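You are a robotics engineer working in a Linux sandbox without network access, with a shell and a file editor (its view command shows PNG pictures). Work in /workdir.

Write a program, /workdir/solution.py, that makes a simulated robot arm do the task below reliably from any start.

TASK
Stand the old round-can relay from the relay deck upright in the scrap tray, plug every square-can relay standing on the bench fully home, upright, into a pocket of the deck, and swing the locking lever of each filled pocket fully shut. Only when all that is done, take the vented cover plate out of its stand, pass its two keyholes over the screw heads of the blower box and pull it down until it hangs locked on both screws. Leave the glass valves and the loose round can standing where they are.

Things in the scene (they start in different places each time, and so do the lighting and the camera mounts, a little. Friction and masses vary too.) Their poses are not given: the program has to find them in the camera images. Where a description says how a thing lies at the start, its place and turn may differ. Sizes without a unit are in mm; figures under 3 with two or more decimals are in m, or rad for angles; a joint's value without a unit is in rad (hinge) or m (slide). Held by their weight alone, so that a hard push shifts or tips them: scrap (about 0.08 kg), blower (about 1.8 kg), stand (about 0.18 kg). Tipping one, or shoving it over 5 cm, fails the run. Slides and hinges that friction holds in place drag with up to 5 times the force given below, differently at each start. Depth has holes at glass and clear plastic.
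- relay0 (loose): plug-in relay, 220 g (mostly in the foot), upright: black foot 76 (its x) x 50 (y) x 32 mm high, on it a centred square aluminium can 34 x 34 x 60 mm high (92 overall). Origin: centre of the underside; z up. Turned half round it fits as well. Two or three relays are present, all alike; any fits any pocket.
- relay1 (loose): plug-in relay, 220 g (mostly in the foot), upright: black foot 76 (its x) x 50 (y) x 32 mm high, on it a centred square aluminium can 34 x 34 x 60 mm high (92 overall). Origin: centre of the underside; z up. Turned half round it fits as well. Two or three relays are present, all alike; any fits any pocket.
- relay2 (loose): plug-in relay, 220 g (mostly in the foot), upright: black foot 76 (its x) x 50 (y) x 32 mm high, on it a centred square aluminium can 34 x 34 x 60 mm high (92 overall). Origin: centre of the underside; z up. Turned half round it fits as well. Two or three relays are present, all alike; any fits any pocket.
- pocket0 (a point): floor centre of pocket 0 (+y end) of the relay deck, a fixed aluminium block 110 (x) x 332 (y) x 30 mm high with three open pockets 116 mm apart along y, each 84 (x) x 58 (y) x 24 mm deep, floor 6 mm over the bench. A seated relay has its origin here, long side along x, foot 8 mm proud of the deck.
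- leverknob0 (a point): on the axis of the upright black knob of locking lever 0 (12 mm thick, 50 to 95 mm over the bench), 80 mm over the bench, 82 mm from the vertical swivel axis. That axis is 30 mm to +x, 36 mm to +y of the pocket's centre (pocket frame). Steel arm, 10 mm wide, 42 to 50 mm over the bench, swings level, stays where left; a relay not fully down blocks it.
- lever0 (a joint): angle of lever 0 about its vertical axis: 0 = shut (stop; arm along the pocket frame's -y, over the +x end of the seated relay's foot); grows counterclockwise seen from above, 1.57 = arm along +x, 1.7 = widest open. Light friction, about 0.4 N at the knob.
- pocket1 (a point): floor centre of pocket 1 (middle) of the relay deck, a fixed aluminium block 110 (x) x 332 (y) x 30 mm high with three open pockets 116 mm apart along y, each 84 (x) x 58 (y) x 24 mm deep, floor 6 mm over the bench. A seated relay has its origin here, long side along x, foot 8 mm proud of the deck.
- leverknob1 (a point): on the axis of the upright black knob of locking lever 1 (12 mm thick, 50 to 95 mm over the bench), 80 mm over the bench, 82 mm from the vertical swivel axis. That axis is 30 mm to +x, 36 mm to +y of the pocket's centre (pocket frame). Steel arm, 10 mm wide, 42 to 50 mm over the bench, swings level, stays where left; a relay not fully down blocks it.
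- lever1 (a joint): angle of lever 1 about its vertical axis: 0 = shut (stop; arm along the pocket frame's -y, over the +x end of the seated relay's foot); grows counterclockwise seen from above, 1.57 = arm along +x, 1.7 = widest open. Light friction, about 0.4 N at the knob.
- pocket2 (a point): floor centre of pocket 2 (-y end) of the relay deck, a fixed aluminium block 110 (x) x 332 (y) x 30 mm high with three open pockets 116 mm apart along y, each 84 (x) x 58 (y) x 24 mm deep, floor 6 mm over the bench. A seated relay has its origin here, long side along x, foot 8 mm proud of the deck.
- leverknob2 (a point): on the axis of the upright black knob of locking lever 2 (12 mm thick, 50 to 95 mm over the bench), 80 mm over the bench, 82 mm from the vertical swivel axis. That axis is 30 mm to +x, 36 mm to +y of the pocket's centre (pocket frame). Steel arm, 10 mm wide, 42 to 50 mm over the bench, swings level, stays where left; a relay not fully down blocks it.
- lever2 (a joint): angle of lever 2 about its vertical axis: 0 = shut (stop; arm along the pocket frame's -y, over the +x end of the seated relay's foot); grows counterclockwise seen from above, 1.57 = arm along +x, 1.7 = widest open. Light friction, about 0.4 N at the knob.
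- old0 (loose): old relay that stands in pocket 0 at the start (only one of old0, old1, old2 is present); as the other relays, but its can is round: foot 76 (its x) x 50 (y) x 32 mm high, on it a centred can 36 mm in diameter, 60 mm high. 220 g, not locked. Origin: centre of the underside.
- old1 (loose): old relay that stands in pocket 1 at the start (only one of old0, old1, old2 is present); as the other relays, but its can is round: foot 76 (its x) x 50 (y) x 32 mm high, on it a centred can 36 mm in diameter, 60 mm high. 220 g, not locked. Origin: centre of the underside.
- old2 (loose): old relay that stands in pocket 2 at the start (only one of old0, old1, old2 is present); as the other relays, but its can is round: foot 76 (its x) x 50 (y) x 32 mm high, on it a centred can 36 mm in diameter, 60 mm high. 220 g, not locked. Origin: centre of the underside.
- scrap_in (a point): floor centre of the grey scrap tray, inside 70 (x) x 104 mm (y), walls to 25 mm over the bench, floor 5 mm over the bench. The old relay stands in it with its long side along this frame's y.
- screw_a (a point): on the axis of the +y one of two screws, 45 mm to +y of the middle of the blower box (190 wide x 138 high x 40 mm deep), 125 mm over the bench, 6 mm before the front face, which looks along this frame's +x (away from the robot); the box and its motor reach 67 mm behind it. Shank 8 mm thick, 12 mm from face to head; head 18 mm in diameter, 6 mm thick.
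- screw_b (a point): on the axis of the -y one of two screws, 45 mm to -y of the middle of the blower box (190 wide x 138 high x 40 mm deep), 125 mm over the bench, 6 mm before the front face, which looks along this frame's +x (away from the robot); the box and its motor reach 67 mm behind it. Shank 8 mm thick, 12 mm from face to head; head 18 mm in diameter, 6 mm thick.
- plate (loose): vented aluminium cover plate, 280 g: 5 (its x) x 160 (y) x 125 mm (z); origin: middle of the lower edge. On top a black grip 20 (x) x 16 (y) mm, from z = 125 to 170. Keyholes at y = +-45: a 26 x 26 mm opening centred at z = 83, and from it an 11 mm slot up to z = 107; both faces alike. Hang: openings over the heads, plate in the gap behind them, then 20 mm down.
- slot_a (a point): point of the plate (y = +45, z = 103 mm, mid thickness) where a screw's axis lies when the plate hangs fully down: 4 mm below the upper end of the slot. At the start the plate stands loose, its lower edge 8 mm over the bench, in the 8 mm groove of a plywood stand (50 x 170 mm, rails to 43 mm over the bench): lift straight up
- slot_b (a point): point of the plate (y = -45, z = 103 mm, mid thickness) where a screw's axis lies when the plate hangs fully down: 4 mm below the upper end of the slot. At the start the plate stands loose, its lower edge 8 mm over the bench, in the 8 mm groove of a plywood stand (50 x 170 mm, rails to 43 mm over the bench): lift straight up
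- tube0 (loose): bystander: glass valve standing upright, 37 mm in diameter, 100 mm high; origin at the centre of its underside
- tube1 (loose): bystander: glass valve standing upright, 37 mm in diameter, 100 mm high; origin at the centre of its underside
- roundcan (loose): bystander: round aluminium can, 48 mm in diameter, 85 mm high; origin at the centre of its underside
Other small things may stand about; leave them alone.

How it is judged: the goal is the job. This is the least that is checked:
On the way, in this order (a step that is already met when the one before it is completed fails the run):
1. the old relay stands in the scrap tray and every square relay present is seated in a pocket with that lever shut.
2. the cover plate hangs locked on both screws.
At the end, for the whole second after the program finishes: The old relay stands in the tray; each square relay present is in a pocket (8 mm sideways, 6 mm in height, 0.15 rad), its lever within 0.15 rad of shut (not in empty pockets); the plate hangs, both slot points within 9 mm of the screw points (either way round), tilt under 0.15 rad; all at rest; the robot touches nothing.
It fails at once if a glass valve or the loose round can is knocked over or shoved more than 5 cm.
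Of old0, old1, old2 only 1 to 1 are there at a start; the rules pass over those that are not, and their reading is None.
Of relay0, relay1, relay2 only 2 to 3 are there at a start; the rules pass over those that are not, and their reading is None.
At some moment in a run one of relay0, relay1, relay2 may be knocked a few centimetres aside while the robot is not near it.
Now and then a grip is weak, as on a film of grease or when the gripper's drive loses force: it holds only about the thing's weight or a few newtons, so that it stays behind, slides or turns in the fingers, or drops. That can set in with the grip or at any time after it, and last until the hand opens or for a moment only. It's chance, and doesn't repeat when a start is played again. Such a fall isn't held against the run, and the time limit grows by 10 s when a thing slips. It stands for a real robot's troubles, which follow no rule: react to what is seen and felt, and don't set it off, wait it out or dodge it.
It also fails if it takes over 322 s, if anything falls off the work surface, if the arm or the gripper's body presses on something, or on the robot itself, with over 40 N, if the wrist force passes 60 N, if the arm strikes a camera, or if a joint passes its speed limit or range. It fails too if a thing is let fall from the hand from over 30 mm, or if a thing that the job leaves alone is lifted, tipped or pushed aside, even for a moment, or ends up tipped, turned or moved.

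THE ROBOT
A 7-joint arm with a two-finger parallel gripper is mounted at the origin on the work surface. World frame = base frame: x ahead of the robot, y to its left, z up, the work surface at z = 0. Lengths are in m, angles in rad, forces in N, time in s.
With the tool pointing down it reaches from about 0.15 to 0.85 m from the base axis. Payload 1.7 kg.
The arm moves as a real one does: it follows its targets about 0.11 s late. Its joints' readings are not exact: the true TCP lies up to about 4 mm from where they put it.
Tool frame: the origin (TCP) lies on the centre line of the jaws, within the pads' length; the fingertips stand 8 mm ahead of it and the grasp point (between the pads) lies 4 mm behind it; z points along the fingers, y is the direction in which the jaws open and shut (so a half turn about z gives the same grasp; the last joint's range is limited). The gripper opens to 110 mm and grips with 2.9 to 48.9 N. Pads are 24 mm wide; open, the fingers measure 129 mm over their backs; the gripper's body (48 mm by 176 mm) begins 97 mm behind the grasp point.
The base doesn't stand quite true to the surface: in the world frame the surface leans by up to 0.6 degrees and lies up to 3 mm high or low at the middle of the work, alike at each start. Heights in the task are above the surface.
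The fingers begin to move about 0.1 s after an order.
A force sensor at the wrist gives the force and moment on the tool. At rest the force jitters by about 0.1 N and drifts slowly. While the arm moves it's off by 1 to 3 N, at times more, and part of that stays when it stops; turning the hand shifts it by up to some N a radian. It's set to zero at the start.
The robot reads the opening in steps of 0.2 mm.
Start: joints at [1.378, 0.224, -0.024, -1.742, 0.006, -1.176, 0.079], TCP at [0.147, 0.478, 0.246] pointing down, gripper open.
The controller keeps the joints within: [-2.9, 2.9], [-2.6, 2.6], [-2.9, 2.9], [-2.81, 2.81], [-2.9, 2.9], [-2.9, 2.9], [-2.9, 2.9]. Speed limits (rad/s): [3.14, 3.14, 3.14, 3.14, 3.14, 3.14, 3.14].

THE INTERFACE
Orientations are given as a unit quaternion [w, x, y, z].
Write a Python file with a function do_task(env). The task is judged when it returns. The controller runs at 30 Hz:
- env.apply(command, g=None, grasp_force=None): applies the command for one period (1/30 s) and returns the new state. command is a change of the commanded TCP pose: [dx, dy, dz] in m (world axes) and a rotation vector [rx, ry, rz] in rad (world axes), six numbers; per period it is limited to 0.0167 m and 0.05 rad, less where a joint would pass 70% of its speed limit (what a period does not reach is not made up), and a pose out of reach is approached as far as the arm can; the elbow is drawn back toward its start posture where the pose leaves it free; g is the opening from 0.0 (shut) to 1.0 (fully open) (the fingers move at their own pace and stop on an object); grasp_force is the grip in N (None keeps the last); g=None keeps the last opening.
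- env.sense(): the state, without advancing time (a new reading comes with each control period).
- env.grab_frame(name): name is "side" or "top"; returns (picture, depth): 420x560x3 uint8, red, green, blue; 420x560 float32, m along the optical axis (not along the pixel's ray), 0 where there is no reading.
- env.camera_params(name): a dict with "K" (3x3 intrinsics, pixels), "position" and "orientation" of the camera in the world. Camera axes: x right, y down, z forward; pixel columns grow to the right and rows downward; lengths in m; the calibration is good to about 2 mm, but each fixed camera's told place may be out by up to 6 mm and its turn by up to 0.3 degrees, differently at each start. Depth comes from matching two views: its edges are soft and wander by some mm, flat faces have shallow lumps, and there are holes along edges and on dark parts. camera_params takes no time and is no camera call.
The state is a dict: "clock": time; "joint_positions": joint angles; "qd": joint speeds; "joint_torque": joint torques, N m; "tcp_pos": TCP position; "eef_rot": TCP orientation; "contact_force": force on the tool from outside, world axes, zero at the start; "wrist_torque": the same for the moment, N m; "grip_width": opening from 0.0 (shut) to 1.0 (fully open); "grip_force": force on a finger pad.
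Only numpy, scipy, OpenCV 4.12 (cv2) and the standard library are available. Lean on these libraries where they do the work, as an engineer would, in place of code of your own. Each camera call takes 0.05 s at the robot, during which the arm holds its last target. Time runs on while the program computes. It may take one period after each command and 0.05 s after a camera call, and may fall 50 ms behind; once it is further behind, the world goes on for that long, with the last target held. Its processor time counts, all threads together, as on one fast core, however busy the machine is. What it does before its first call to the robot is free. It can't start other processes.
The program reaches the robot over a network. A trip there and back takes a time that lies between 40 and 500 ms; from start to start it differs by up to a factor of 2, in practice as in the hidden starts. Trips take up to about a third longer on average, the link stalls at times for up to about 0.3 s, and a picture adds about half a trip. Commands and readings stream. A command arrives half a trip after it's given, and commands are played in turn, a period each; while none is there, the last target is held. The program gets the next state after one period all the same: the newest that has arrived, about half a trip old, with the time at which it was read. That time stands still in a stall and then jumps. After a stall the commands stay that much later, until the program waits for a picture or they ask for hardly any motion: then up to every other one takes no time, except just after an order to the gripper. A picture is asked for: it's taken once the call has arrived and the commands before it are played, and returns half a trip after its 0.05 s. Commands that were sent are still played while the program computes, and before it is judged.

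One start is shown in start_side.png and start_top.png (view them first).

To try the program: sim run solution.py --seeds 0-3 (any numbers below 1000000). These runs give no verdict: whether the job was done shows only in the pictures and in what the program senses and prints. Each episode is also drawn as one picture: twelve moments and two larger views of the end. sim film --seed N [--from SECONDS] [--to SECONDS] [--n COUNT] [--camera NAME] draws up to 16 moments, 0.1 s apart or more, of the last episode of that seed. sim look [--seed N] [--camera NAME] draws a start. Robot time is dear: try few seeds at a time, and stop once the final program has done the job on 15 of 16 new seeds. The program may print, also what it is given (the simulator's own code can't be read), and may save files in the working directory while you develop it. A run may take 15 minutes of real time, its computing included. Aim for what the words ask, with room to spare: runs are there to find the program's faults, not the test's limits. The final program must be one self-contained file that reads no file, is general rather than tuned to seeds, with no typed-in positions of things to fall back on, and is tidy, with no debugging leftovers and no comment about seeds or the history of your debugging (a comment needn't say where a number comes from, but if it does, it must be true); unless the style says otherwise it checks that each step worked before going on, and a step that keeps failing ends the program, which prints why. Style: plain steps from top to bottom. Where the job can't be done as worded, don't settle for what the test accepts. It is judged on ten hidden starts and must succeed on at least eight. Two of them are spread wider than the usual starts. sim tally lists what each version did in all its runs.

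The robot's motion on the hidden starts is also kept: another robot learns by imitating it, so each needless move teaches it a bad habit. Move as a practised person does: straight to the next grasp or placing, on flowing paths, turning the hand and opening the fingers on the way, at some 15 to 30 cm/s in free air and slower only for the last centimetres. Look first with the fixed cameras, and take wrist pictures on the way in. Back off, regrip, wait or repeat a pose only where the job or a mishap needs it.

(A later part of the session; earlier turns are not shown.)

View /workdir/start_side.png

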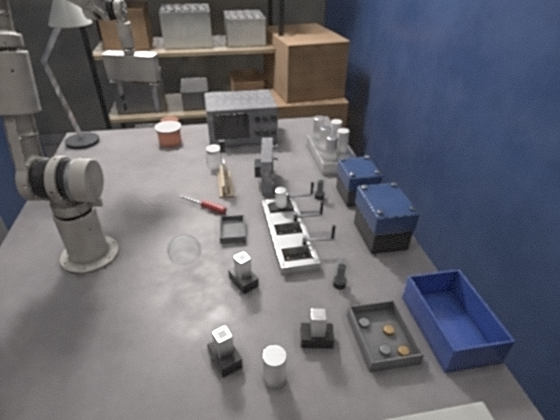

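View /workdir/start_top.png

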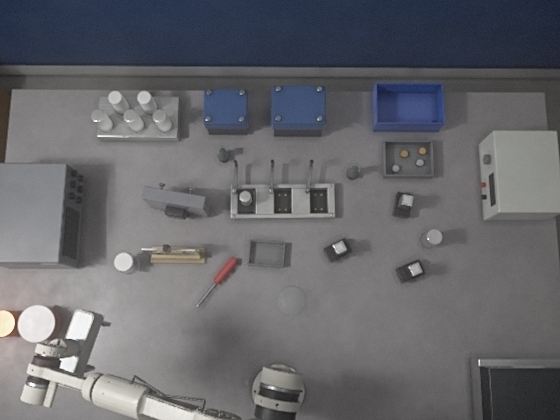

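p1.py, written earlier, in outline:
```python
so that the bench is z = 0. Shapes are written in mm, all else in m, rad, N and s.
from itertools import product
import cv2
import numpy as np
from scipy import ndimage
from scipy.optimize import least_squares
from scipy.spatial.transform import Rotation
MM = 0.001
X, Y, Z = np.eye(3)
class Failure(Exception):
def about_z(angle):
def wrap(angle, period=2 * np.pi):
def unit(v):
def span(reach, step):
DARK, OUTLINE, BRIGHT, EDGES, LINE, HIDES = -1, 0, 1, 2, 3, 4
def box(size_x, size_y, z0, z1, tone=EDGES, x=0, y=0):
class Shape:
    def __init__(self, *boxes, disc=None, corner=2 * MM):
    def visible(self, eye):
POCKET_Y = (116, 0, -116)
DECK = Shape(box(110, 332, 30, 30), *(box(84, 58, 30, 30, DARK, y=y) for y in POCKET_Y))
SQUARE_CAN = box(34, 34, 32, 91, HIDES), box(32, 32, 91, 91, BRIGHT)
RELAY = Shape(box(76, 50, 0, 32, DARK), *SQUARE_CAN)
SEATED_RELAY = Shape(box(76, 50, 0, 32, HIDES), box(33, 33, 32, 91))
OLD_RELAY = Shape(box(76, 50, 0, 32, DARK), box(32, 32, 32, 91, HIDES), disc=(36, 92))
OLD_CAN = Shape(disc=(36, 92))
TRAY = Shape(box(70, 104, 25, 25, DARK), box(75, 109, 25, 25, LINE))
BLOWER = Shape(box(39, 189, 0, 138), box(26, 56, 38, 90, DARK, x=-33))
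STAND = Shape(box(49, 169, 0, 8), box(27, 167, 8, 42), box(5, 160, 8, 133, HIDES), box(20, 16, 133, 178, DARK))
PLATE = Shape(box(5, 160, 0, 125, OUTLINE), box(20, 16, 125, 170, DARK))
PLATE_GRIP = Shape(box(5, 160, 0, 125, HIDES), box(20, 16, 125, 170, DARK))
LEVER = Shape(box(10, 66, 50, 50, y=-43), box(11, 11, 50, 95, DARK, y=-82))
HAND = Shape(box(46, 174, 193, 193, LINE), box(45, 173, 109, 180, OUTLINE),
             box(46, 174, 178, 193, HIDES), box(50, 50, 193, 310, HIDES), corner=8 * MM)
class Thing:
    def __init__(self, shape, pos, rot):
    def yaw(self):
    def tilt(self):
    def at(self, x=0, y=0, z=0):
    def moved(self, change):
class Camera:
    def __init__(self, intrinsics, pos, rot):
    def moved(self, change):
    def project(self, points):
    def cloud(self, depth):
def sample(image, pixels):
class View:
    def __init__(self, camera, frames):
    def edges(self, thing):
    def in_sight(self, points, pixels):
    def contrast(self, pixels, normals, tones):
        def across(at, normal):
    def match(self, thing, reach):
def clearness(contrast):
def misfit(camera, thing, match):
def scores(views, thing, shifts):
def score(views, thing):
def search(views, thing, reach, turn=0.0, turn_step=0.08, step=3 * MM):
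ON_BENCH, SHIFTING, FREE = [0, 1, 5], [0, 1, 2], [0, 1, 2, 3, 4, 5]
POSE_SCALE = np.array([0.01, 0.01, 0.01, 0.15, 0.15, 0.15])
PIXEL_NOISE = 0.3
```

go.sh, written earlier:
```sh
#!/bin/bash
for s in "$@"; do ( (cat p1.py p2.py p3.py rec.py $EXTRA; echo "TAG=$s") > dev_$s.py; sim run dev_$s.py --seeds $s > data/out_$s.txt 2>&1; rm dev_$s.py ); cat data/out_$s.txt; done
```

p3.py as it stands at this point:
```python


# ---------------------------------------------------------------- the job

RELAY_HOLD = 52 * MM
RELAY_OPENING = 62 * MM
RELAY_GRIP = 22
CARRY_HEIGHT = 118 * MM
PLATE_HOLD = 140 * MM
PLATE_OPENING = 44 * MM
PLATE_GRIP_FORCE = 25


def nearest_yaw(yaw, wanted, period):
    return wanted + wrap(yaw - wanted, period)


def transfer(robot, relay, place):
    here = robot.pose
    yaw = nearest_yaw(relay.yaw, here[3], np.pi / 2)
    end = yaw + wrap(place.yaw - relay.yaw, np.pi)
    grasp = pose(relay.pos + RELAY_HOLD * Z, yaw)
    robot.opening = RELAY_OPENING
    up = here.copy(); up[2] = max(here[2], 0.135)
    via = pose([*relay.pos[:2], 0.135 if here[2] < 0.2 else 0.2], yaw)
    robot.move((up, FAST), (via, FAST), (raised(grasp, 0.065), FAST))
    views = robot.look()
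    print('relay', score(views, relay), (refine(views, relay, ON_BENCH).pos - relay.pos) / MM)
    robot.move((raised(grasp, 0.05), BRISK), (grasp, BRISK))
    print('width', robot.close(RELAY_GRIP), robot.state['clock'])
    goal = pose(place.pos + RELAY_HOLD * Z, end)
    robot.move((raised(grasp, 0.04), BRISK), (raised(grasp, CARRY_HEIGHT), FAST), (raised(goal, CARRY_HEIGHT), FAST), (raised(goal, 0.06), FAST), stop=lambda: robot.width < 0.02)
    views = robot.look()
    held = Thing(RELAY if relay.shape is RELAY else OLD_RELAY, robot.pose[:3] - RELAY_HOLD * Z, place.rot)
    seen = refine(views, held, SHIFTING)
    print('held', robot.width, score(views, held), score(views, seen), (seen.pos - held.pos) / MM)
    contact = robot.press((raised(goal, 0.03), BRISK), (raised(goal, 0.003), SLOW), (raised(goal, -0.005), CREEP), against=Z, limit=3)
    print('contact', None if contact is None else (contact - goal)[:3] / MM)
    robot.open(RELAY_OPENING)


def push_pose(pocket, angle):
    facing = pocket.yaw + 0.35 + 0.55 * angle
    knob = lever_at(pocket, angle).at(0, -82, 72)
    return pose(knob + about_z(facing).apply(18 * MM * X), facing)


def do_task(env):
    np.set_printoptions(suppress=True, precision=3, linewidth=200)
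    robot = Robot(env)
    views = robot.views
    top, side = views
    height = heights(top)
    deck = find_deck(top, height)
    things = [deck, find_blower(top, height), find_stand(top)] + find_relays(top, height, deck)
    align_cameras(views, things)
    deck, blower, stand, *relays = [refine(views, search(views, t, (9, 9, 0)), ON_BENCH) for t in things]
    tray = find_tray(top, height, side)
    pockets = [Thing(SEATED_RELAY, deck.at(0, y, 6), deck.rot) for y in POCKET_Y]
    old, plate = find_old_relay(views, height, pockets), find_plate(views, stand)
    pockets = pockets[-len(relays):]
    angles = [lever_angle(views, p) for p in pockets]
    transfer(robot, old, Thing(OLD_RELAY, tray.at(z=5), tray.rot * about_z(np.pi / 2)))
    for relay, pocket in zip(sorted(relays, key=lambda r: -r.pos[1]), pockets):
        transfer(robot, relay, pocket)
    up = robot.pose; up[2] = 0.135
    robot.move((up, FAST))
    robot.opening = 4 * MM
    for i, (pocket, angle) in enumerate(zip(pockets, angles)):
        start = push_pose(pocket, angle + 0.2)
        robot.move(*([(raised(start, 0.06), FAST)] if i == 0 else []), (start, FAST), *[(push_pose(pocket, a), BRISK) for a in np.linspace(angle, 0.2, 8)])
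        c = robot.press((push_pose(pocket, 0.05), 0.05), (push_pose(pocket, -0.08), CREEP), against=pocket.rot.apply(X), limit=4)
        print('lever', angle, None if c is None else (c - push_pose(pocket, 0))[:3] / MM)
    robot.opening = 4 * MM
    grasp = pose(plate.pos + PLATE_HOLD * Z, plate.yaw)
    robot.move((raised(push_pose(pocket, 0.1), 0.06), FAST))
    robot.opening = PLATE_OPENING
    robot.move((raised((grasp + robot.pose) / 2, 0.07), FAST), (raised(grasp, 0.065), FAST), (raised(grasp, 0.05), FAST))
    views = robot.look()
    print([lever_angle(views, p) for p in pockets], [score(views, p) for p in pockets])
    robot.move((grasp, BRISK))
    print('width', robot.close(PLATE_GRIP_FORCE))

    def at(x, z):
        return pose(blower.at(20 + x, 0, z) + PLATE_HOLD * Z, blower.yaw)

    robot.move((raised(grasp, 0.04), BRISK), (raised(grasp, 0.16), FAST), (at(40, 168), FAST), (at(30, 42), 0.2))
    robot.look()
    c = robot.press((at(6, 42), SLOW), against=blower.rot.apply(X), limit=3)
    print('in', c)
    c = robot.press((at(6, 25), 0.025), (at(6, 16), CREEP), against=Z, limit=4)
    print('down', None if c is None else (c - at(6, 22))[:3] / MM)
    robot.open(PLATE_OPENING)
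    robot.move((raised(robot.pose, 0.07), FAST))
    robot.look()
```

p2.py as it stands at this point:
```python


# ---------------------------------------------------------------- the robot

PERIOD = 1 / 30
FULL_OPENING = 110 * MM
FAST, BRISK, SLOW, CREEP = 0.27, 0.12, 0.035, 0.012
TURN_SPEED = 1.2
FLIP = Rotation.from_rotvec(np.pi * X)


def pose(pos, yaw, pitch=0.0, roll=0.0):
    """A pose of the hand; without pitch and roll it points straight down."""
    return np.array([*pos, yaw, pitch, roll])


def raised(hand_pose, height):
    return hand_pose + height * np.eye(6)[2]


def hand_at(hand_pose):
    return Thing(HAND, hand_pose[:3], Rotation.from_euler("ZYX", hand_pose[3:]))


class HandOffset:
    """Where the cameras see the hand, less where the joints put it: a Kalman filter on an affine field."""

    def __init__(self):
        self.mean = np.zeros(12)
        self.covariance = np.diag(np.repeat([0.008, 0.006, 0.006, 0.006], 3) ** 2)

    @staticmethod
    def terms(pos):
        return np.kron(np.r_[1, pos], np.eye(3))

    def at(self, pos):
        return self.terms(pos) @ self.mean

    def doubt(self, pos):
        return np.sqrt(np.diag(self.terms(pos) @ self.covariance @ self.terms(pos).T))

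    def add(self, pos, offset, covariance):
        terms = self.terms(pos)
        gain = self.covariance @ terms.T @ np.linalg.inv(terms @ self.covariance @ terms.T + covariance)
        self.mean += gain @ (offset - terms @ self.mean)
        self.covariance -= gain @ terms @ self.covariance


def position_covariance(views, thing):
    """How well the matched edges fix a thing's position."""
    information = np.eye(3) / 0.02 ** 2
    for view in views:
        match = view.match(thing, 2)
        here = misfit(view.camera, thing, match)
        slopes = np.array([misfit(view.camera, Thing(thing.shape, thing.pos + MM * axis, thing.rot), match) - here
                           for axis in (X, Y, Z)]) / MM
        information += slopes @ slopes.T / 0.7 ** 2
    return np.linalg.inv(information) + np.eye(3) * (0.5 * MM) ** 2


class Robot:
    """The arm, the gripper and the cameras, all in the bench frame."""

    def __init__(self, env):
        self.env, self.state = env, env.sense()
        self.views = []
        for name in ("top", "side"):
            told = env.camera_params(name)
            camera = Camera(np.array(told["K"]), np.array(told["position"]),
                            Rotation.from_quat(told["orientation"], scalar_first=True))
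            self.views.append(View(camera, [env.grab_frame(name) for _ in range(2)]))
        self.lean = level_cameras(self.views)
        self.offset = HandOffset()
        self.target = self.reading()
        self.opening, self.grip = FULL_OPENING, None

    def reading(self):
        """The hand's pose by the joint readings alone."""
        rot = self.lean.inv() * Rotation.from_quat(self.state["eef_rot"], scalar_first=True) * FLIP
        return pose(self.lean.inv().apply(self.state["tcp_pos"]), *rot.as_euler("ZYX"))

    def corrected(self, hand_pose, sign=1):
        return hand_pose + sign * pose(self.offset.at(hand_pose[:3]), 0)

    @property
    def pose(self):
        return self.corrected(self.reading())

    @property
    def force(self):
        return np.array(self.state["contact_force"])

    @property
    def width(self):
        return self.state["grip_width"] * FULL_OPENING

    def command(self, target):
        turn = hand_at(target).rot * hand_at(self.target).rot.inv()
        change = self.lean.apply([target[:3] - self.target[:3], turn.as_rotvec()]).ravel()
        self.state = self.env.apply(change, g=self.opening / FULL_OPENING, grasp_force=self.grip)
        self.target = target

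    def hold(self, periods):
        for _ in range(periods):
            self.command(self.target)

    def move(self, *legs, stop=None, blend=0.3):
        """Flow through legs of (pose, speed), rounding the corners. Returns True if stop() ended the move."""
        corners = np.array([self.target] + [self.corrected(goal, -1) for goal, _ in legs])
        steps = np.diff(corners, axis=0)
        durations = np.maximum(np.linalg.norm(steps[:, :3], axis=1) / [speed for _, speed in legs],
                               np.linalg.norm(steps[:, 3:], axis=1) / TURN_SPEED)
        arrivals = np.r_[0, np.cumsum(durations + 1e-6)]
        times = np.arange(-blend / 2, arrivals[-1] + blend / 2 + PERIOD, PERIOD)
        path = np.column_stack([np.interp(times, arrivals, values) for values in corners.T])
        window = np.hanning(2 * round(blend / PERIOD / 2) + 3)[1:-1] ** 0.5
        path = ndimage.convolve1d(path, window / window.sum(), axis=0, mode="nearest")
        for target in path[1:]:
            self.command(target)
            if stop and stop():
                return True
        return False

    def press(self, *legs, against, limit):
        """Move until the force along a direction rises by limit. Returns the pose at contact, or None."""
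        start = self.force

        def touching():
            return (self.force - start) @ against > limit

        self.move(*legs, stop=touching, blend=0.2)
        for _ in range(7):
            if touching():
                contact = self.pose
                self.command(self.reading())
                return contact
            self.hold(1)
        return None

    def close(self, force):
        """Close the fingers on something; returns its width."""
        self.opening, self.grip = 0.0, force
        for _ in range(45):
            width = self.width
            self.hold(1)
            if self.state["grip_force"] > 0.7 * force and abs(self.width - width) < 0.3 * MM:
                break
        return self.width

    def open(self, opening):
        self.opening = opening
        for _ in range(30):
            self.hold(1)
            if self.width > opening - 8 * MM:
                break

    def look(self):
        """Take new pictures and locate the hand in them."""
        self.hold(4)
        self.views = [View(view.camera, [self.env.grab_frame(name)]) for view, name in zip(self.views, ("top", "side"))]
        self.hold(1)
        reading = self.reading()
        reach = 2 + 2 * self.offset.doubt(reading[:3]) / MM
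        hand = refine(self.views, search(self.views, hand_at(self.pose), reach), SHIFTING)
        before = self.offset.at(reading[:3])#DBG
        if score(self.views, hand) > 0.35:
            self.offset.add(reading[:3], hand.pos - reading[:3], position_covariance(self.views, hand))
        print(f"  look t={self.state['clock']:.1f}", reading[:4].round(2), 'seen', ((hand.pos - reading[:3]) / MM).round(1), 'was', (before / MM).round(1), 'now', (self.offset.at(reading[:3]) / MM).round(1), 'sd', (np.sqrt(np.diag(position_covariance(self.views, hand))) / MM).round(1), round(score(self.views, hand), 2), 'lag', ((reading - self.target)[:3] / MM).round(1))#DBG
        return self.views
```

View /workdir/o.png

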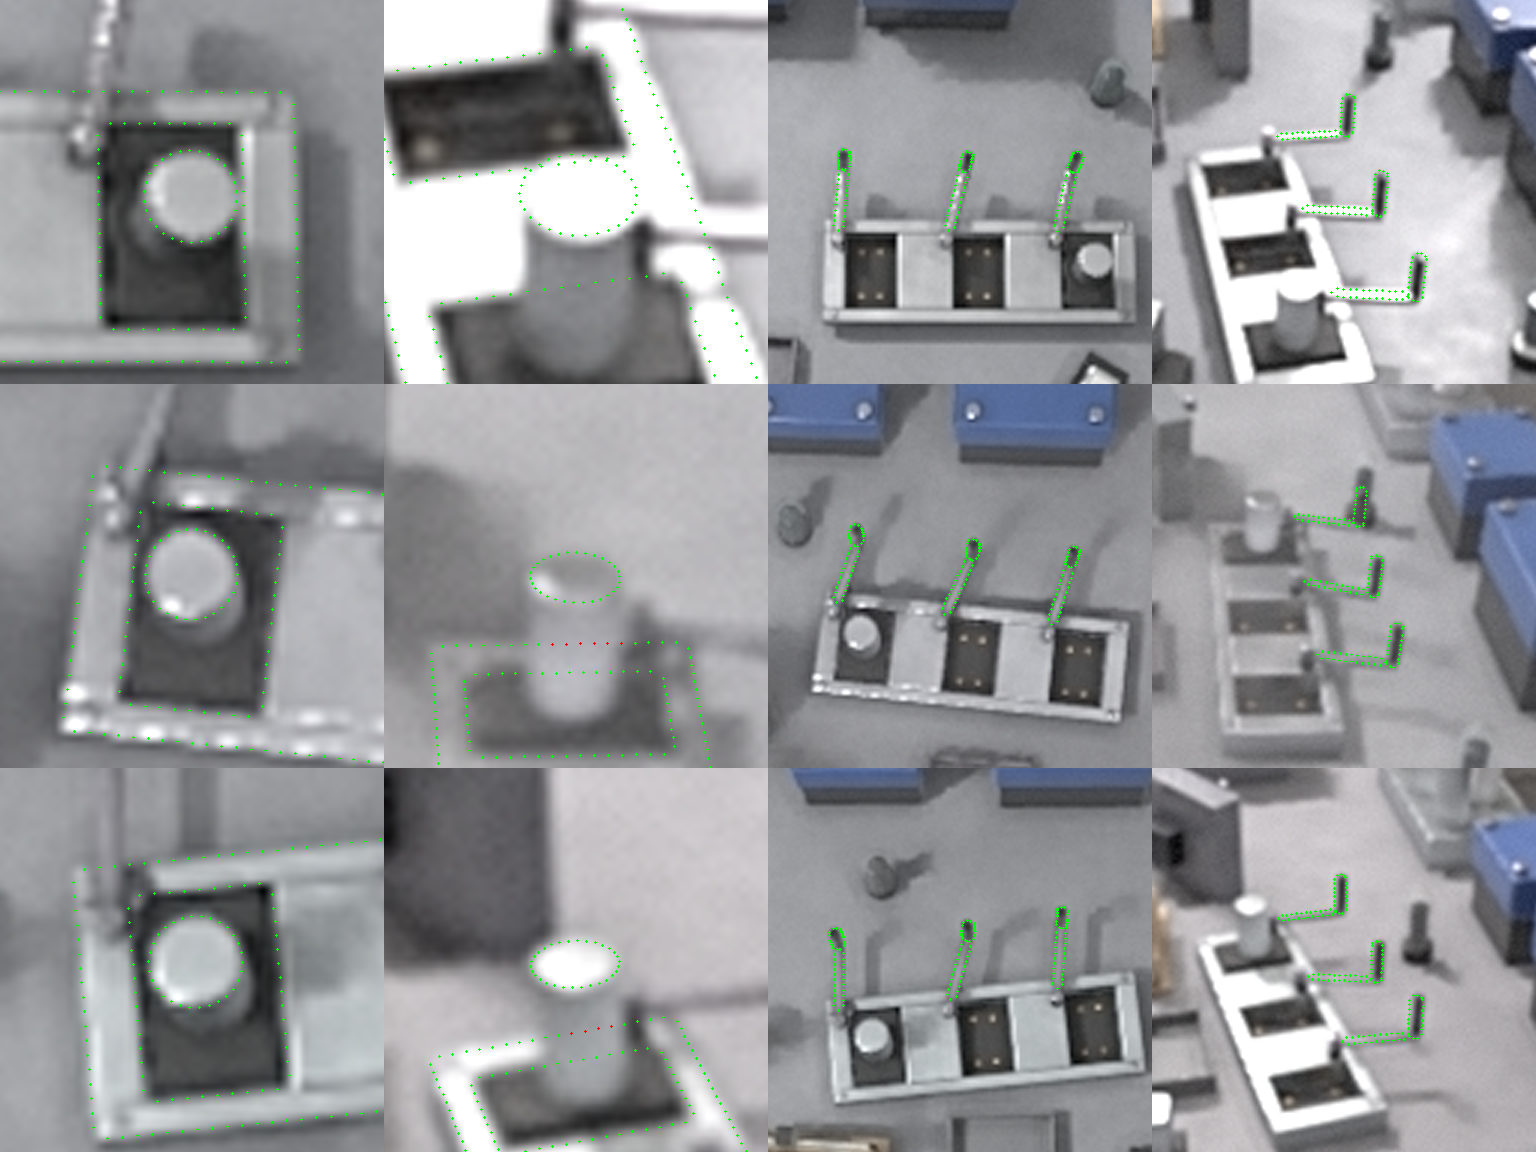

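```bash
cd /workdir; export OMP_NUM_THREADS=1; python3 - <<'E'
s=open('p3.py').read()
s=s.replace('''    yaw = nearest_yaw(relay.yaw, here[3], np.pi / 2)
    end = yaw + wrap(place.yaw - relay.yaw, np.pi)
''','''    yaw, end = plan_turn(here[3], relay, place)
''').replace('def transfer','''def plan_turn(yaw_now, relay, place):
    """Hand yaws for taking a relay and for setting it down: least turning within the wrist's range."""
    def cost(yaws):
        twists = [abs(yaw - np.arctan2(thing.pos[1], thing.pos[0])) for yaw, thing in zip(yaws, (relay, place))]
        return abs(yaws[0] - yaw_now) + abs(yaws[1] - yaws[0]) + 0.3 * twists[1] + 20 * max(max(twists) - 2.2, 0)

    takes = wrap(relay.yaw, np.pi / 2) + span(np.pi, np.pi / 2)
    turns = wrap(place.yaw - relay.yaw, np.pi) + span(np.pi, np.pi)
    return min(((take, take + turn) for take, turn in product(takes, turns)), key=cost)


def transfer''')
open('p3.py','w').write(s)
s=open('p2.py').read()
s=s.replace('''#DBG
        return self.views''','''#DBG
        if np.linalg.norm((reading - self.target)[:3]) > 2.5 * MM:
            self.target = reading
        return self.views''')
open('p2.py','w').write(s)
E
./go.sh 1 3 | grep -v 'cand\|  fit\|peaks \['
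```

```text
seed 1: ran (60.96 s, 1.27 s of it while the program computed)
  peaks (forces smoothed over 0.04 s; joint_speed as a share of its limit): {'wrist_N': 19.61, 'joint_speed': 0.38}
  printed:
      look t=4.6 [0.53 0.21 0.12 1.68] seen [-4.9 10.  -2.4] was [0. 0. 0.] now [-4.9 10.  -2.4] sd [0.8 0.7 0.7] 0.66 lag [0.3 0.1 0.6]
    relay 0.5015038162475073 [-0.469 -1.239  0.   ]
    width 0.03554912089903933 5.9
      look t=9.0 [ 0.42 -0.02  0.12 -0.04] seen [-3.9  9.7 -2.6] was [-4.7  9.4 -2.2] now [-4.   9.5 -2.4] sd [0.6 1.5 1.3] 0.61 lag [0.4 0.1 0.8]
    held 0.03554912089903933 0.46562718572597017 0.4763938003476849 [ 0.562 -0.863  4.991]
    contact [0.12  0.077 0.704]
      look t=12.7 [ 0.39 -0.19  0.12  0.27] seen [-3.6  8.5 -3.2] was [-3.5  9.3 -2.5] now [-3.6  8.6 -3. ] sd [0.6 0.8 1. ] 0.65 lag [0.4 0.6 0.5]
    relay 0.566576070539052 [-0.688  1.665  0.   ]
    width 0.03386632227659961 13.975
      look t=17.2 [0.54 0.2  0.12 1.68] seen [-5.4 10.1 -3.2] was [-4.7 10.  -2.4] now [-5.  10.1 -2.8] sd [0.9 0.7 0.7] 0.63 lag [0.1 0.1 1. ]
    held 0.03386632227659961 0.30302710508036707 0.42728612772360147 [-1.862  3.73   3.638]
    contact [-0.21  -0.079 -1.125]
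      look t=22.3 [ 0.47 -0.32  0.12  1.19] seen [-1.3  8.9 -4.8] was [-3.5  8.5 -3.2] now [-2.   8.6 -4.2] sd [0.7 1.  0.9] 0.64 lag [0.2 0.5 0.2]
    relay 0.5443217249601463 [0.859 0.564 0.   ]
    width 0.03386632227659961 23.6417
      look t=26.8 [0.55 0.09 0.12 0.11] seen [-4.3 10.  -2.9] was [-4.3  9.8 -3.2] now [-4.3  9.8 -3.1] sd [0.6 1.2 1.1] 0.73 lag [0.5 0.1 1.3]
    held 0.03386632227659961 0.40416728250119593 0.37624831896883465 [-0.611  0.868 -2.348]
    contact [ 0.231 -0.017  5.101]
      look t=31.6 [ 0.5  -0.45  0.12  0.37] seen [-0.9  7.4 -4.2] was [-1.2  8.3 -4.6] now [-1.   7.8 -4.4] sd [0.6 0.9 1.1] 0.54 lag [0.6 0.7 0.5]
    relay 0.5110794525632856 [ 0.295 -0.169  0.   ]
    width 0.03386632227659961 32.875
      look t=36.1 [ 0.56 -0.03  0.12  1.68] seen [-4.1  9.5 -2.8] was [-3.5  9.4 -3.4] now [-3.6  9.4 -3.2] sd [0.7 0.8 0.7] 0.69 lag [0.1 0.1 0.9]
    held 0.03386632227659961 0.41056529664165653 0.487618849281942 [ 2.176 16.454 -8.409]
    contact [-0.182  0.016 -0.128]
    lever 1.2 [0.175 0.001 0.659]
    lever 1.48 [-0.109 -0.155  0.55 ]
    lever 1.4000000000000001 [-0.377  0.326  0.552]
      look t=51.5 [0.4  0.24 0.2  0.44] seen [-6.  10.4 -2.1] was [-5.7 10.1 -2.4] now [-5.9 10.2 -2.2] sd [0.6 0.8 0.9] 0.72 lag [-0.1 -0.7  0.1]
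    [np.float64(0.04), np.float64(0.04), np.float64(0.04)] [np.float64(0.5658198885270673), np.float64(0.6987862231042665), np.float64(0.7515128312952123)]
    width 0.015776237085372485
      look t=55.7 [0.52 0.44 0.18 0.42] seen [-6.3 10.3 -2.3] was [-6.9 11.1 -1.9] now [-6.7 10.9 -2. ] sd [0.7 1.1 1. ] 0.69 lag [0.3 0.2 1.1]
    in None
    down [ 0.421  0.165 -0.07 ]
      look t=59.6 [0.5  0.43 0.23 0.42] seen [-6.2 10.5 -2. ] was [-6.7 10.8 -2. ] now [-6.5 10.7 -2. ] sd [0.6 0.9 1. ] 0.7 lag [-0.  -0.2  0.6]
seed 1 drawn, picture: /workdir/pics/film_15_1.png
1 run
seed 3: ran (48.48 s, 1.18 s of it while the program computed)
  peaks (forces smoothed over 0.04 s; joint_speed as a share of its limit): {'wrist_N': 19.36, 'joint_speed': 0.57}
  printed:
      look t=5.8 [ 0.54 -0.23  0.12  1.59] seen [ 4.8  2.5 -0.7] was [0. 0. 0.] now [ 4.8  2.5 -0.7] sd [0.7 0.7 0.7] 0.47 lag [ 0.2 -0.2  0.7]
    relay 0.670777609769424 [ 1.934 -1.665  0.   ]
    width 0.03554912089903933 7.1917
      look t=10.3 [ 0.42  0.14  0.12 -0.08] seen [ 3.4  2.7 -2.5] was [ 4.4  2.3 -0.7] now [ 3.4  2.5 -2.1] sd [0.6 1.4 1.3] 0.59 lag [0.5 0.2 1.2]
    held 0.03554912089903933 0.49212918331515587 0.5130952617153071 [ 0.625  4.727 -0.311]
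    contact [0.258 0.216 0.336]
      look t=14.8 [ 0.4  -0.23  0.12 -0.53] seen [ 4.6  0.2 -0.2] was [ 4.5  2.5 -0.9] now [ 4.6  1.2 -0.7] sd [0.6 0.9 0.9] 0.54 lag [0.3 0.4 0.4]
    relay 0.5870840846803662 [-0.21  0.8   0.  ]
    width 0.03386632227659961 16.125
      look t=18.4 [ 0.53 -0.11  0.12  0.02] seen [4.  3.3 0.2] was [ 4.4  2.2 -1.1] now [ 4.2  2.6 -0.8] sd [0.6 0.8 1.2] 0.6 lag [ 0.1 -0.   0.3]
    held 0.03386632227659961 0.3363753907375152 0.301054000675505 [ 1.926  1.392 -0.933]
    contact [ 0.196 -0.091 -0.205]
      look t=22.6 [ 0.53 -0.37  0.12 -0.68] seen [ 6.4  1.9 -1.4] was [ 5.1  1.8 -0. ] now [ 5.6  1.7 -0.4] sd [0.7 1.  1.2] 0.43 lag [0.3 0.4 0.4]
    relay 0.5923445867853306 [0.176 0.76  0.   ]
    width 0.03386632227659961 23.85
      look t=26.1 [ 0.53 -0.23  0.12  0.02] seen [4.2 1.6 1.5] was [ 5.   2.2 -0.7] now [ 4.8  2.  -0.4] sd [0.6 0.8 1.2] 0.57 lag [ 0.4 -0.1  1.2]
    held 0.03386632227659961 0.3877103582595839 0.43712058717668417 [ 0.714 -0.161  3.65 ]
    contact [ 0.209 -0.076  0.25 ]
    lever 1.32 [-1.815 -0.231  0.598]
    lever 1.32 [-1.797  0.166  0.561]
      look t=39.2 [ 0.46  0.36  0.2  -0.07] seen [ 1.6  3.7 -3.5] was [ 2.1  3.9 -2. ] now [ 1.8  3.7 -2.9] sd [0.7 1.3 1.3] 0.5 lag [ 0.  -0.7  0.4]
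    [np.float64(0.0), np.float64(0.0)] [np.float64(0.6791668611140842), np.float64(0.7524162181638511)]
    width 0.015776237085372485
      look t=43.3 [ 0.62  0.32  0.19 -0.09] seen [ 2.5  2.9 -1.2] was [ 2.   4.6 -2.5] now [ 2.4  3.8 -1.9] sd [0.7 1.2 1.5] 0.49 lag [0.1 0.6 1.1]
    in None
    down [0.058 0.267 0.286]
      look t=47.1 [ 0.59  0.32  0.23 -0.09] seen [ 3.2  2.8 -1.9] was [ 2.3  3.6 -2. ] now [ 2.7  3.3 -2. ] sd [0.7 1.2 1.1] 0.54 lag [-0.  -0.1  0.6]
seed 3 drawn, picture: /workdir/pics/film_16_3.png
1 run
```

View /workdir/pics/film_15_1.png

```bash
cd /workdir; cat > tr.py <<'E'
import pickle,sys,numpy as np
np.set_printoptions(suppress=True,precision=1,linewidth=200)
L=pickle.load(open(f'data/run_{sys.argv[1]}.pkl','rb'));a,b=map(float,sys.argv[2:4])
for c,g,s in L['s'][::int(sys.argv[4])]:
    if a<=s['clock']<=b: print(f"{s['clock']:.2f}",s['tcp_pos']*1e3,s['contact_force'],s['wrist_torque']*100,f"g {g:.2f} w {s['grip_width']*110:.1f} f {s['grip_force']:.1f}")
E
python3 tr.py 1 22.9 29.5 3; echo; python3 tr.py 1 55.6 59 3
cat > fr.py <<'E'
import pickle,sys,numpy as np,cv2,dbg
from p1 import *
ims=[]
for sd in sys.argv[2:]:
  L=pickle.load(open(f'data/run_{sd}.pkl','rb'))
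  for cam in ('top','side'):
    p=L['p'][cam];C=Camera(p['K'],p['position'],Rotation.from_quat(p['orientation'],scalar_first=True))
    F=[f for f in L['f'][4:] if f[0]==cam]
    for k in eval(sys.argv[1]):
        n,f,i=F[k];ims.append(dbg.crop(View(C,[f]),[],45,3,C.project(L['s'][min(i,len(L['s'])-1)][2]['tcp_pos']-[0,0,.04])))
dbg.sheet(ims,len(eval(sys.argv[1])))
E
python3 fr.py '[1,3,5,-3,-2,-1]' 1 3
```

View /workdir/o.png

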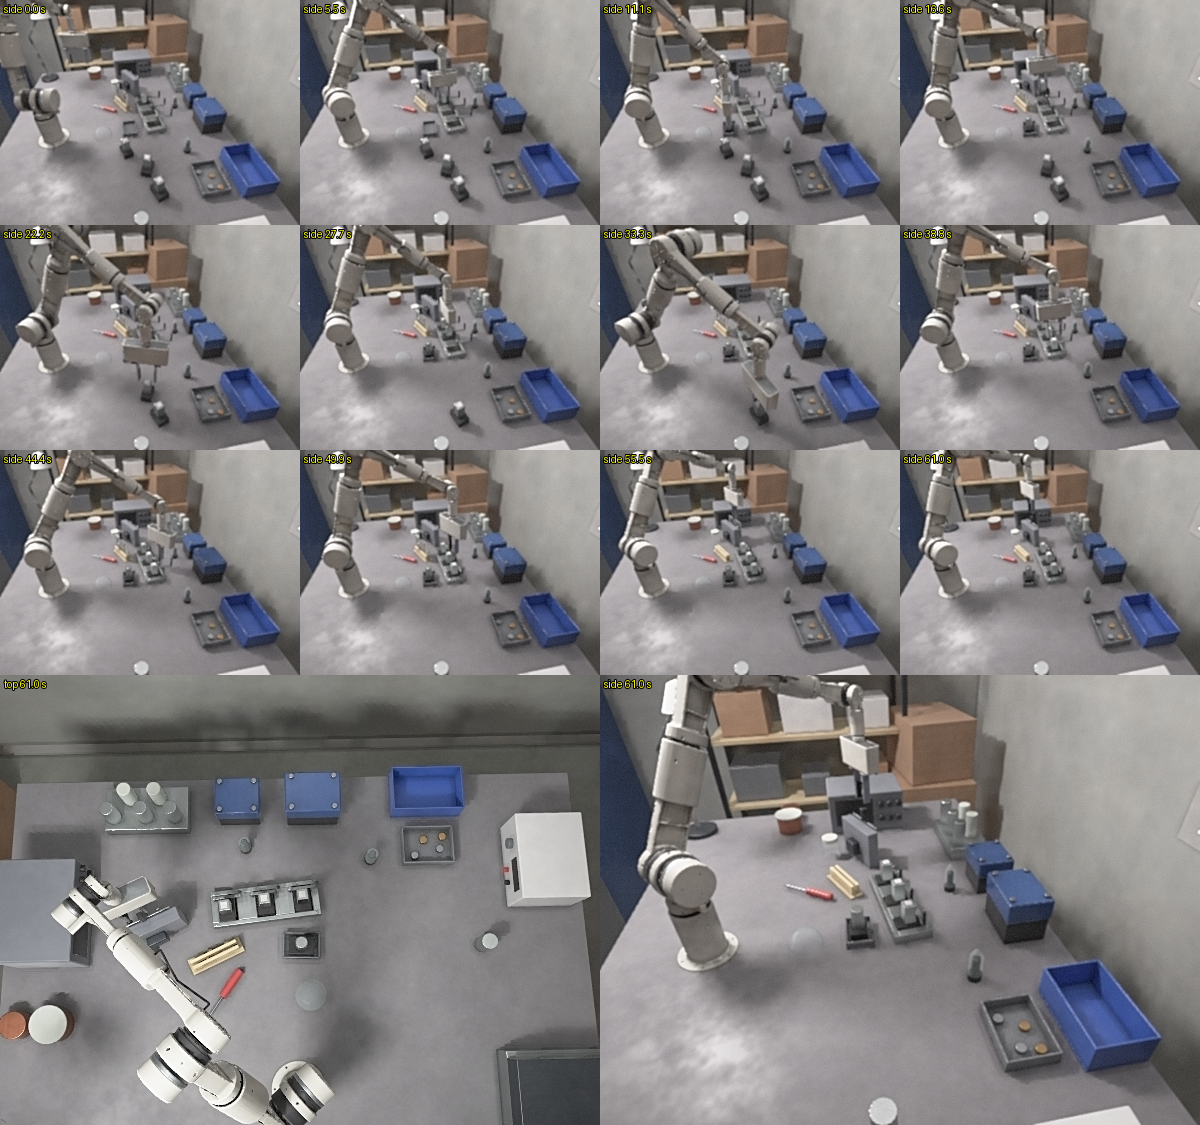

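```text
22.91 [ 473.  -321.7   85.5] [0.6 0.2 0.1] [-0.6  0.6  0.4] g 0.56 w 62.1 f 0.0
23.01 [ 472.8 -321.5   73.1] [0.6 0.1 0.7] [-0.5  0.9 -0.3] g 0.56 w 62.1 f 0.0
23.11 [ 472.7 -321.4   61.7] [-0.5  0.3 -1.4] [-0.7 -0.5  0. ] g 0.56 w 62.1 f 0.0
23.21 [ 472.4 -321.1   53.6] [ 0.6  0.1 -0.4] [ 0.2  0.6 -0.3] g 0.56 w 62.1 f 0.0
23.31 [ 472.5 -321.2   50.8] [ 0. -0.  0.] [0.3 0.7 0.2] g 0.00 w 62.1 f 0.0
23.41 [ 472.8 -321.5   50.6] [-0.  -0.1  0.3] [-0.4 -1.1  0.2] g 0.00 w 60.2 f 0.0
23.51 [ 472.8 -321.4   50.4] [0.1 0.  0.1] [-0.5 -0.2 -0.1] g 0.00 w 47.1 f 0.0
23.61 [ 472.8 -321.4   50.5] [-0.1  0.  -2.1] [-5.4 -0.4  0.1] g 0.00 w 33.9 f 21.9
23.71 [ 472.7 -321.3   50.5] [ 0.1  0.1 -1.7] [-1.3  0.6  0.3] g 0.00 w 33.9 f 21.9
23.81 [ 472.6 -321.2   50.6] [ 0.  -0.1 -1.9] [-0.2  1.   0.5] g 0.00 w 33.9 f 21.9
23.91 [ 472.7 -321.3   51.9] [ 0.1 -0.1 -2.3] [-3.2 -2.8 -0.3] g 0.00 w 33.9 f 21.9
24.01 [ 471.5 -320.6   57.2] [-0.   1.  -2.8] [0.4 3.6 0.1] g 0.00 w 33.9 f 21.9
24.11 [ 472.1 -321.1   68.1] [-0.1  0.  -2. ] [-2.2  1.1  0. ] g 0.00 w 33.9 f 21.9
24.21 [ 472.9 -321.6   81.7] [-0.1 -0.4 -1.5] [-1.4 -1.8 -0.9] g 0.00 w 33.9 f 21.9
24.31 [ 472.8 -321.6   98.8] [ 1.2 -0.9 -2.2] [-1.3  1.  -0.3] g 0.00 w 33.9 f 21.9
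24.41 [ 472.9 -321.8  122. ] [ 0.3  0.2 -2. ] [-1.9  0.4  0.2] g 0.00 w 33.9 f 13.9
24.51 [ 473.8 -321.2  147.1] [ 0.9 -1.7 -1.6] [-15.    4.9   0.3] g 0.00 w 33.9 f 22.0
24.61 [ 476.7 -311.9  164.6] [-0.7 -0.6 -1.3] [-10.8  10.8   0.4] g 0.00 w 33.9 f 22.0
24.71 [ 481.3 -293.4  171.6] [ 0.5  0.1 -1.5] [-13.9  -2.5  -0.6] g 0.00 w 33.9 f 22.0
24.81 [ 485.3 -267.1  172.1] [ 0.8  0.5 -2.5] [-1.5  2.4 -1.6] g 0.00 w 33.9 f 22.0
24.91 [ 490.4 -239.9  172.3] [-0.2 -0.3 -2.9] [-2.   0.1  0.4] g 0.00 w 33.9 f 22.0
25.01 [ 495.6 -213.2  172.8] [ 0.7 -1.2 -2.2] [-1.8  0.  -0.7] g 0.00 w 33.9 f 22.0
25.11 [ 500.8 -186.6  173.3] [ 0.5 -0.6 -0.7] [-1.7  0.4 -0.1] g 0.00 w 33.9 f 22.0
25.21 [ 505.9 -160.   173.8] [-0.2 -0.5 -1.5] [-0.7  0.3 -0.5] g 0.00 w 33.9 f 22.0
25.31 [ 511.1 -133.4  174.3] [-0.3 -0.7 -1.5] [-1.5  0.5  0.1] g 0.00 w 33.9 f 22.0
25.41 [ 516.2 -106.9  174.8] [ 0.2 -0.2 -1.3] [-2.7  1.5 -0.2] g 0.00 w 33.9 f 22.0
25.51 [521.  -80.4 175. ] [-0.3  0.2 -3.8] [-0.7  2.  -1.4] g 0.00 w 33.9 f 22.0
25.61 [525.6 -54.3 175.9] [-0.2  0.2 -1.9] [-1.3  1.3  0.4] g 0.00 w 33.9 f 22.0
25.71 [530.8 -28.4 176.8] [ 0.2 -1.9 -2.5] [-1.4  1.2  0.3] g 0.00 w 33.9 f 22.0
25.81 [535.9  -2.2 177.4] [-1.1  0.4 -2.2] [-2.3 -0.1 -0.6] g 0.00 w 33.9 f 22.0
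25.91 [541.1  24.3 177.9] [ 0.3  0.3 -1.9] [-2.   1.  -0.1] g 0.00 w 33.9 f 22.0
26.01 [546.4  50.6 178.1] [-0.8  0.4 -0.6] [ 3.   1.  -0.9] g 0.00 w 33.9 f 22.0
26.11 [550.8  72.8 173.8] [ 0.5  1.5 -0.5] [12.6 -0.  -0.6] g 0.00 w 33.9 f 22.0
26.21 [554.3  85.2 159.4] [ 0.8  1.4 -1.2] [12.9 -4.9  0.4] g 0.00 w 33.9 f 22.0
26.31 [553.8  87.6 138.4] [ 0.5  0.  -3.6] [-2.1 -0.3 -0.5] g 0.00 w 33.9 f 22.0
26.41 [552.1  87.6 124.1] [-1.5 -0.4 -3.6] [-1.1  2.1  0.1] g 0.00 w 33.9 f 22.0
26.81 [552.5  87.9 119.7] [-0.7 -0.1 -1.7] [-1.7  0.4 -0.4] g 0.00 w 33.9 f 22.0
26.91 [552.4  87.8 119.5] [-0.7 -0.2 -1.6] [-2.3  0.1 -0.2] g 0.00 w 33.9 f 22.0
27.01 [552.5  87.9 118.7] [-0.7  0.1 -1.1] [-1.5  0.6 -0.1] g 0.00 w 33.9 f 22.0
27.11 [552.8  88.  114. ] [-1.  -0.4 -0.8] [-0.5 -1.2 -0.5] g 0.00 w 33.9 f 22.0
27.21 [552.4  88.1 103.4] [-0.2  0.2 -1.3] [-0.8 -0.   0.1] g 0.00 w 33.9 f 22.0
27.31 [551.3  87.9  92.1] [-0.9 -0.2 -1.9] [-0.4  1.8  1.2] g 0.00 w 33.9 f 22.0
27.41 [551.1  87.9  85.3] [-0.7  0.1 -2. ] [-0.8  1.5  0.5] g 0.00 w 33.9 f 22.0
27.51 [551.7  88.   81.9] [-0.6 -0.3 -1.4] [-1.2 -0.8 -0. ] g 0.00 w 33.9 f 22.0
27.61 [552.   88.1  78.9] [-0.5  0.3 -1.3] [-0.8  0.1  0.1] g 0.00 w 33.9 f 22.0
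27.71 [551.9  88.2  75.6] [-0.7 -0.  -1.5] [-1.5  0.1  0.6] g 0.00 w 33.9 f 22.0
27.81 [551.8  88.2  72. ] [-1.3 -0.3 -1.5] [-1.6  1.6 -0.4] g 0.00 w 33.9 f 22.0
27.91 [551.8  88.2  68.4] [-0.9 -0.1 -1.9] [-0.8  1.  -0.8] g 0.00 w 33.9 f 22.0
28.01 [551.7  88.2  64.9] [-0.4 -0.2 -1.7] [-2.  -1.   0.2] g 0.00 w 33.9 f 22.0
28.11 [552.1  88.1  63.2] [-3.1  0.4 11. ] [-8.9 22.  -2.4] g 0.00 w 33.9 f 22.0
28.21 [553.1  88.1  63.1] [-3.6  0.7 14.9] [-7.2 32.1 -3. ] g 0.56 w 33.9 f 22.0
28.31 [553.   88.2  63.3] [-0.7 -0.1  0.1] [-2.2 -0.1 -0.5] g 0.56 w 34.9 f 0.0
28.41 [552.1  88.3  63. ] [-0.5 -0.2 -0. ] [-0.9  1.   0.1] g 0.56 w 47.3 f 0.0
28.51 [551.9  88.2  63. ] [-0.4 -0.2  0.3] [-1.8 -0.2 -0.2] g 0.56 w 59.5 f 0.0
28.61 [551.9  88.2  63.3] [-0.6 -0.3  0.2] [-1.4 -0.1 -0.9] g 0.56 w 61.6 f 0.0
28.71 [551.3  88.1  64.5] [-0.6 -0.2 -0.4] [-1.  -1.2 -0.7] g 0.56 w 62.1 f 0.0
28.81 [549.6  87.7  72.1] [-0.2  0.6 -1.2] [-2.   2.   0.6] g 0.56 w 62.1 f 0.0
28.91 [550.3  87.5  91.7] [-0.9 -0.4  0. ] [ 1.7  0.4 -0.5] g 0.56 w 62.1 f 0.0
29.01 [551.6  85.2 115.7] [0.4 1.4 1. ] [ 5.7 -1.  -1.2] g 0.56 w 62.1 f 0.0
29.11 [551.8  74.6 131.6] [-0.1  1.1  0.1] [7.5 0.6 0.8] g 0.56 w 62.1 f 0.0
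29.21 [550.8  52.8 136.9] [-1.4  1.5 -0.7] [ 3.2 -1.3 -0.2] g 0.56 w 62.1 f 0.0
29.31 [547.2  25.3 136.7] [-1.4 -0.7  0.1] [-0.9  1.6 -1.3] g 0.56 w 62.1 f 0.0
29.41 [544.3  -2.1 136.2] [0.  1.4 0.3] [-1.7  0.8 -0.6] g 0.56 w 62.1 f 0.0

55.79 [520.2 441.4 185. ] [-0.5 -0.2 -2.6] [-1.6 -1.2  0.8] g 0.00 w 15.8 f 25.0
55.89 [520.2 441.3 184.9] [-0.5 -0.  -2.6] [-0.  -2.6  2.1] g 0.00 w 15.8 f 25.0
55.99 [519.4 441.  183.9] [-0.2  0.  -2.5] [ 0.5 -3.6  0.6] g 0.00 w 15.8 f 25.0
56.09 [516.9 439.8 183. ] [-0.1 -0.2 -2.8] [-0.1 -3.6 -0.3] g 0.00 w 15.8 f 25.0
56.19 [513.7 438.5 183.4] [-0.5 -0.1 -2.4] [-1.2 -2.   0.3] g 0.00 w 15.8 f 25.0
56.29 [510.5 437.2 184.1] [-0.6 -0.6 -2.7] [-0.6 -0.1 -0.7] g 0.00 w 15.8 f 25.0
56.39 [507.4 435.8 184.5] [-0.5 -0.2 -2.5] [-0.4 -1.4 -0.9] g 0.00 w 15.8 f 25.0
56.49 [504.2 434.5 184.6] [-0.4 -0.5 -2.9] [-1.1 -1.5 -0.7] g 0.00 w 15.8 f 25.0
56.59 [501.  433.1 184.7] [-0.6 -0.5 -2.8] [-1.1 -0.6  0.1] g 0.00 w 15.8 f 25.0
56.69 [499.3 432.3 184.9] [ 1.   0.6 -2.9] [ 17.4 -39.7 -11.3] g 0.00 w 15.8 f 25.0
56.79 [498.7 432.  185.2] [ 1.5  0.8 -2.7] [ 22.4 -50.3  -8.6] g 0.00 w 15.8 f 25.0
56.89 [498.6 432.  185.2] [ 1.7  0.9 -2.4] [ 24.4 -56.3  -7.6] g 0.00 w 15.8 f 25.0
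56.99 [498.6 432.  185.2] [ 1.7  0.8 -2.4] [ 24.4 -58.1  -9.3] g 0.00 w 15.8 f 25.0
57.09 [498.4 431.9 185.1] [ 1.8  1.  -2.1] [ 28.6 -59.9  -9.4] g 0.00 w 15.8 f 25.0
57.19 [498.3 431.8 184.3] [ 2.   1.5 -2.3] [ 26.6 -60.2 -10.8] g 0.00 w 15.8 f 25.0
57.29 [498.2 431.8 181.9] [ 2.2  1.2 -2.5] [ 29.6 -64.2 -11. ] g 0.00 w 15.8 f 25.0
57.39 [498.1 431.9 178.9] [ 2.   0.8 -1.9] [ 32.2 -72.2 -11.5] g 0.00 w 15.8 f 25.0
57.49 [498.1 431.9 176.1] [ 1.9  1.2 -1.8] [ 33.6 -77.3 -11. ] g 0.00 w 15.8 f 25.0
57.59 [497.9 431.9 173.4] [ 2.   1.  -2.2] [ 33.  -74.9  -5.9] g 0.00 w 15.8 f 25.0
57.69 [497.9 431.9 170.9] [ 2.6  1.2 -2.1] [ 33.8 -80.7  -6. ] g 0.00 w 15.8 f 25.0
57.79 [497.9 431.9 168.5] [ 2.9  1.2 -1.9] [ 36.1 -83.2  -5.2] g 0.00 w 15.8 f 25.0
57.89 [497.9 431.9 166.8] [ 2.7  1.6 -1.9] [ 38.  -86.7  -4.4] g 0.00 w 15.8 f 25.0
57.99 [497.9 431.9 165.6] [ 2.3  1.5 -2. ] [ 37.  -87.2  -3.8] g 0.00 w 15.8 f 25.0
58.09 [497.8 431.9 164.5] [ 2.4  1.2 -1. ] [ 41.6 -86.8  -3.1] g 0.00 w 15.8 f 25.0
58.19 [498.3 432.2 164.1] [2.6 1.7 2.9] [ 27.2 -83.8  -4.7] g 0.40 w 15.8 f 25.0
58.29 [498.5 432.3 163.9] [2.7 1.4 4.4] [ 19.7 -77.7  -3.6] g 0.40 w 15.8 f 25.0
58.39 [496.9 431.6 163.5] [-0.6 -0.3  0.4] [-2.1  3.6  0.3] g 0.40 w 20.2 f 0.0
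58.49 [496.3 431.6 163.3] [-0.8 -0.3  0.1] [-1.1 -0.6 -0.1] g 0.40 w 34.5 f 0.0
58.59 [496.4 431.5 163.3] [-0.2 -0.2  0.4] [-0.2 -1.2 -0.5] g 0.40 w 42.9 f 0.0
58.69 [496.7 431.4 163.3] [-0.5 -0.4  0.2] [-1.2  0.4 -0.4] g 0.40 w 43.8 f 0.0
58.79 [496.9 431.4 165.7] [-0.7  0.1 -0.7] [-0.6 -1.5 -0.5] g 0.40 w 44.0 f 0.0
58.89 [496.8 430.7 178. ] [ 0.2  0.6 -1.4] [-0.   0.5 -0.7] g 0.40 w 44.0 f 0.0
58.99 [497.2 430.5 200.6] [-0.9 -0.6 -0.5] [-0.1 -0.2  0.4] g 0.40 w 44.0 f 0.0
```

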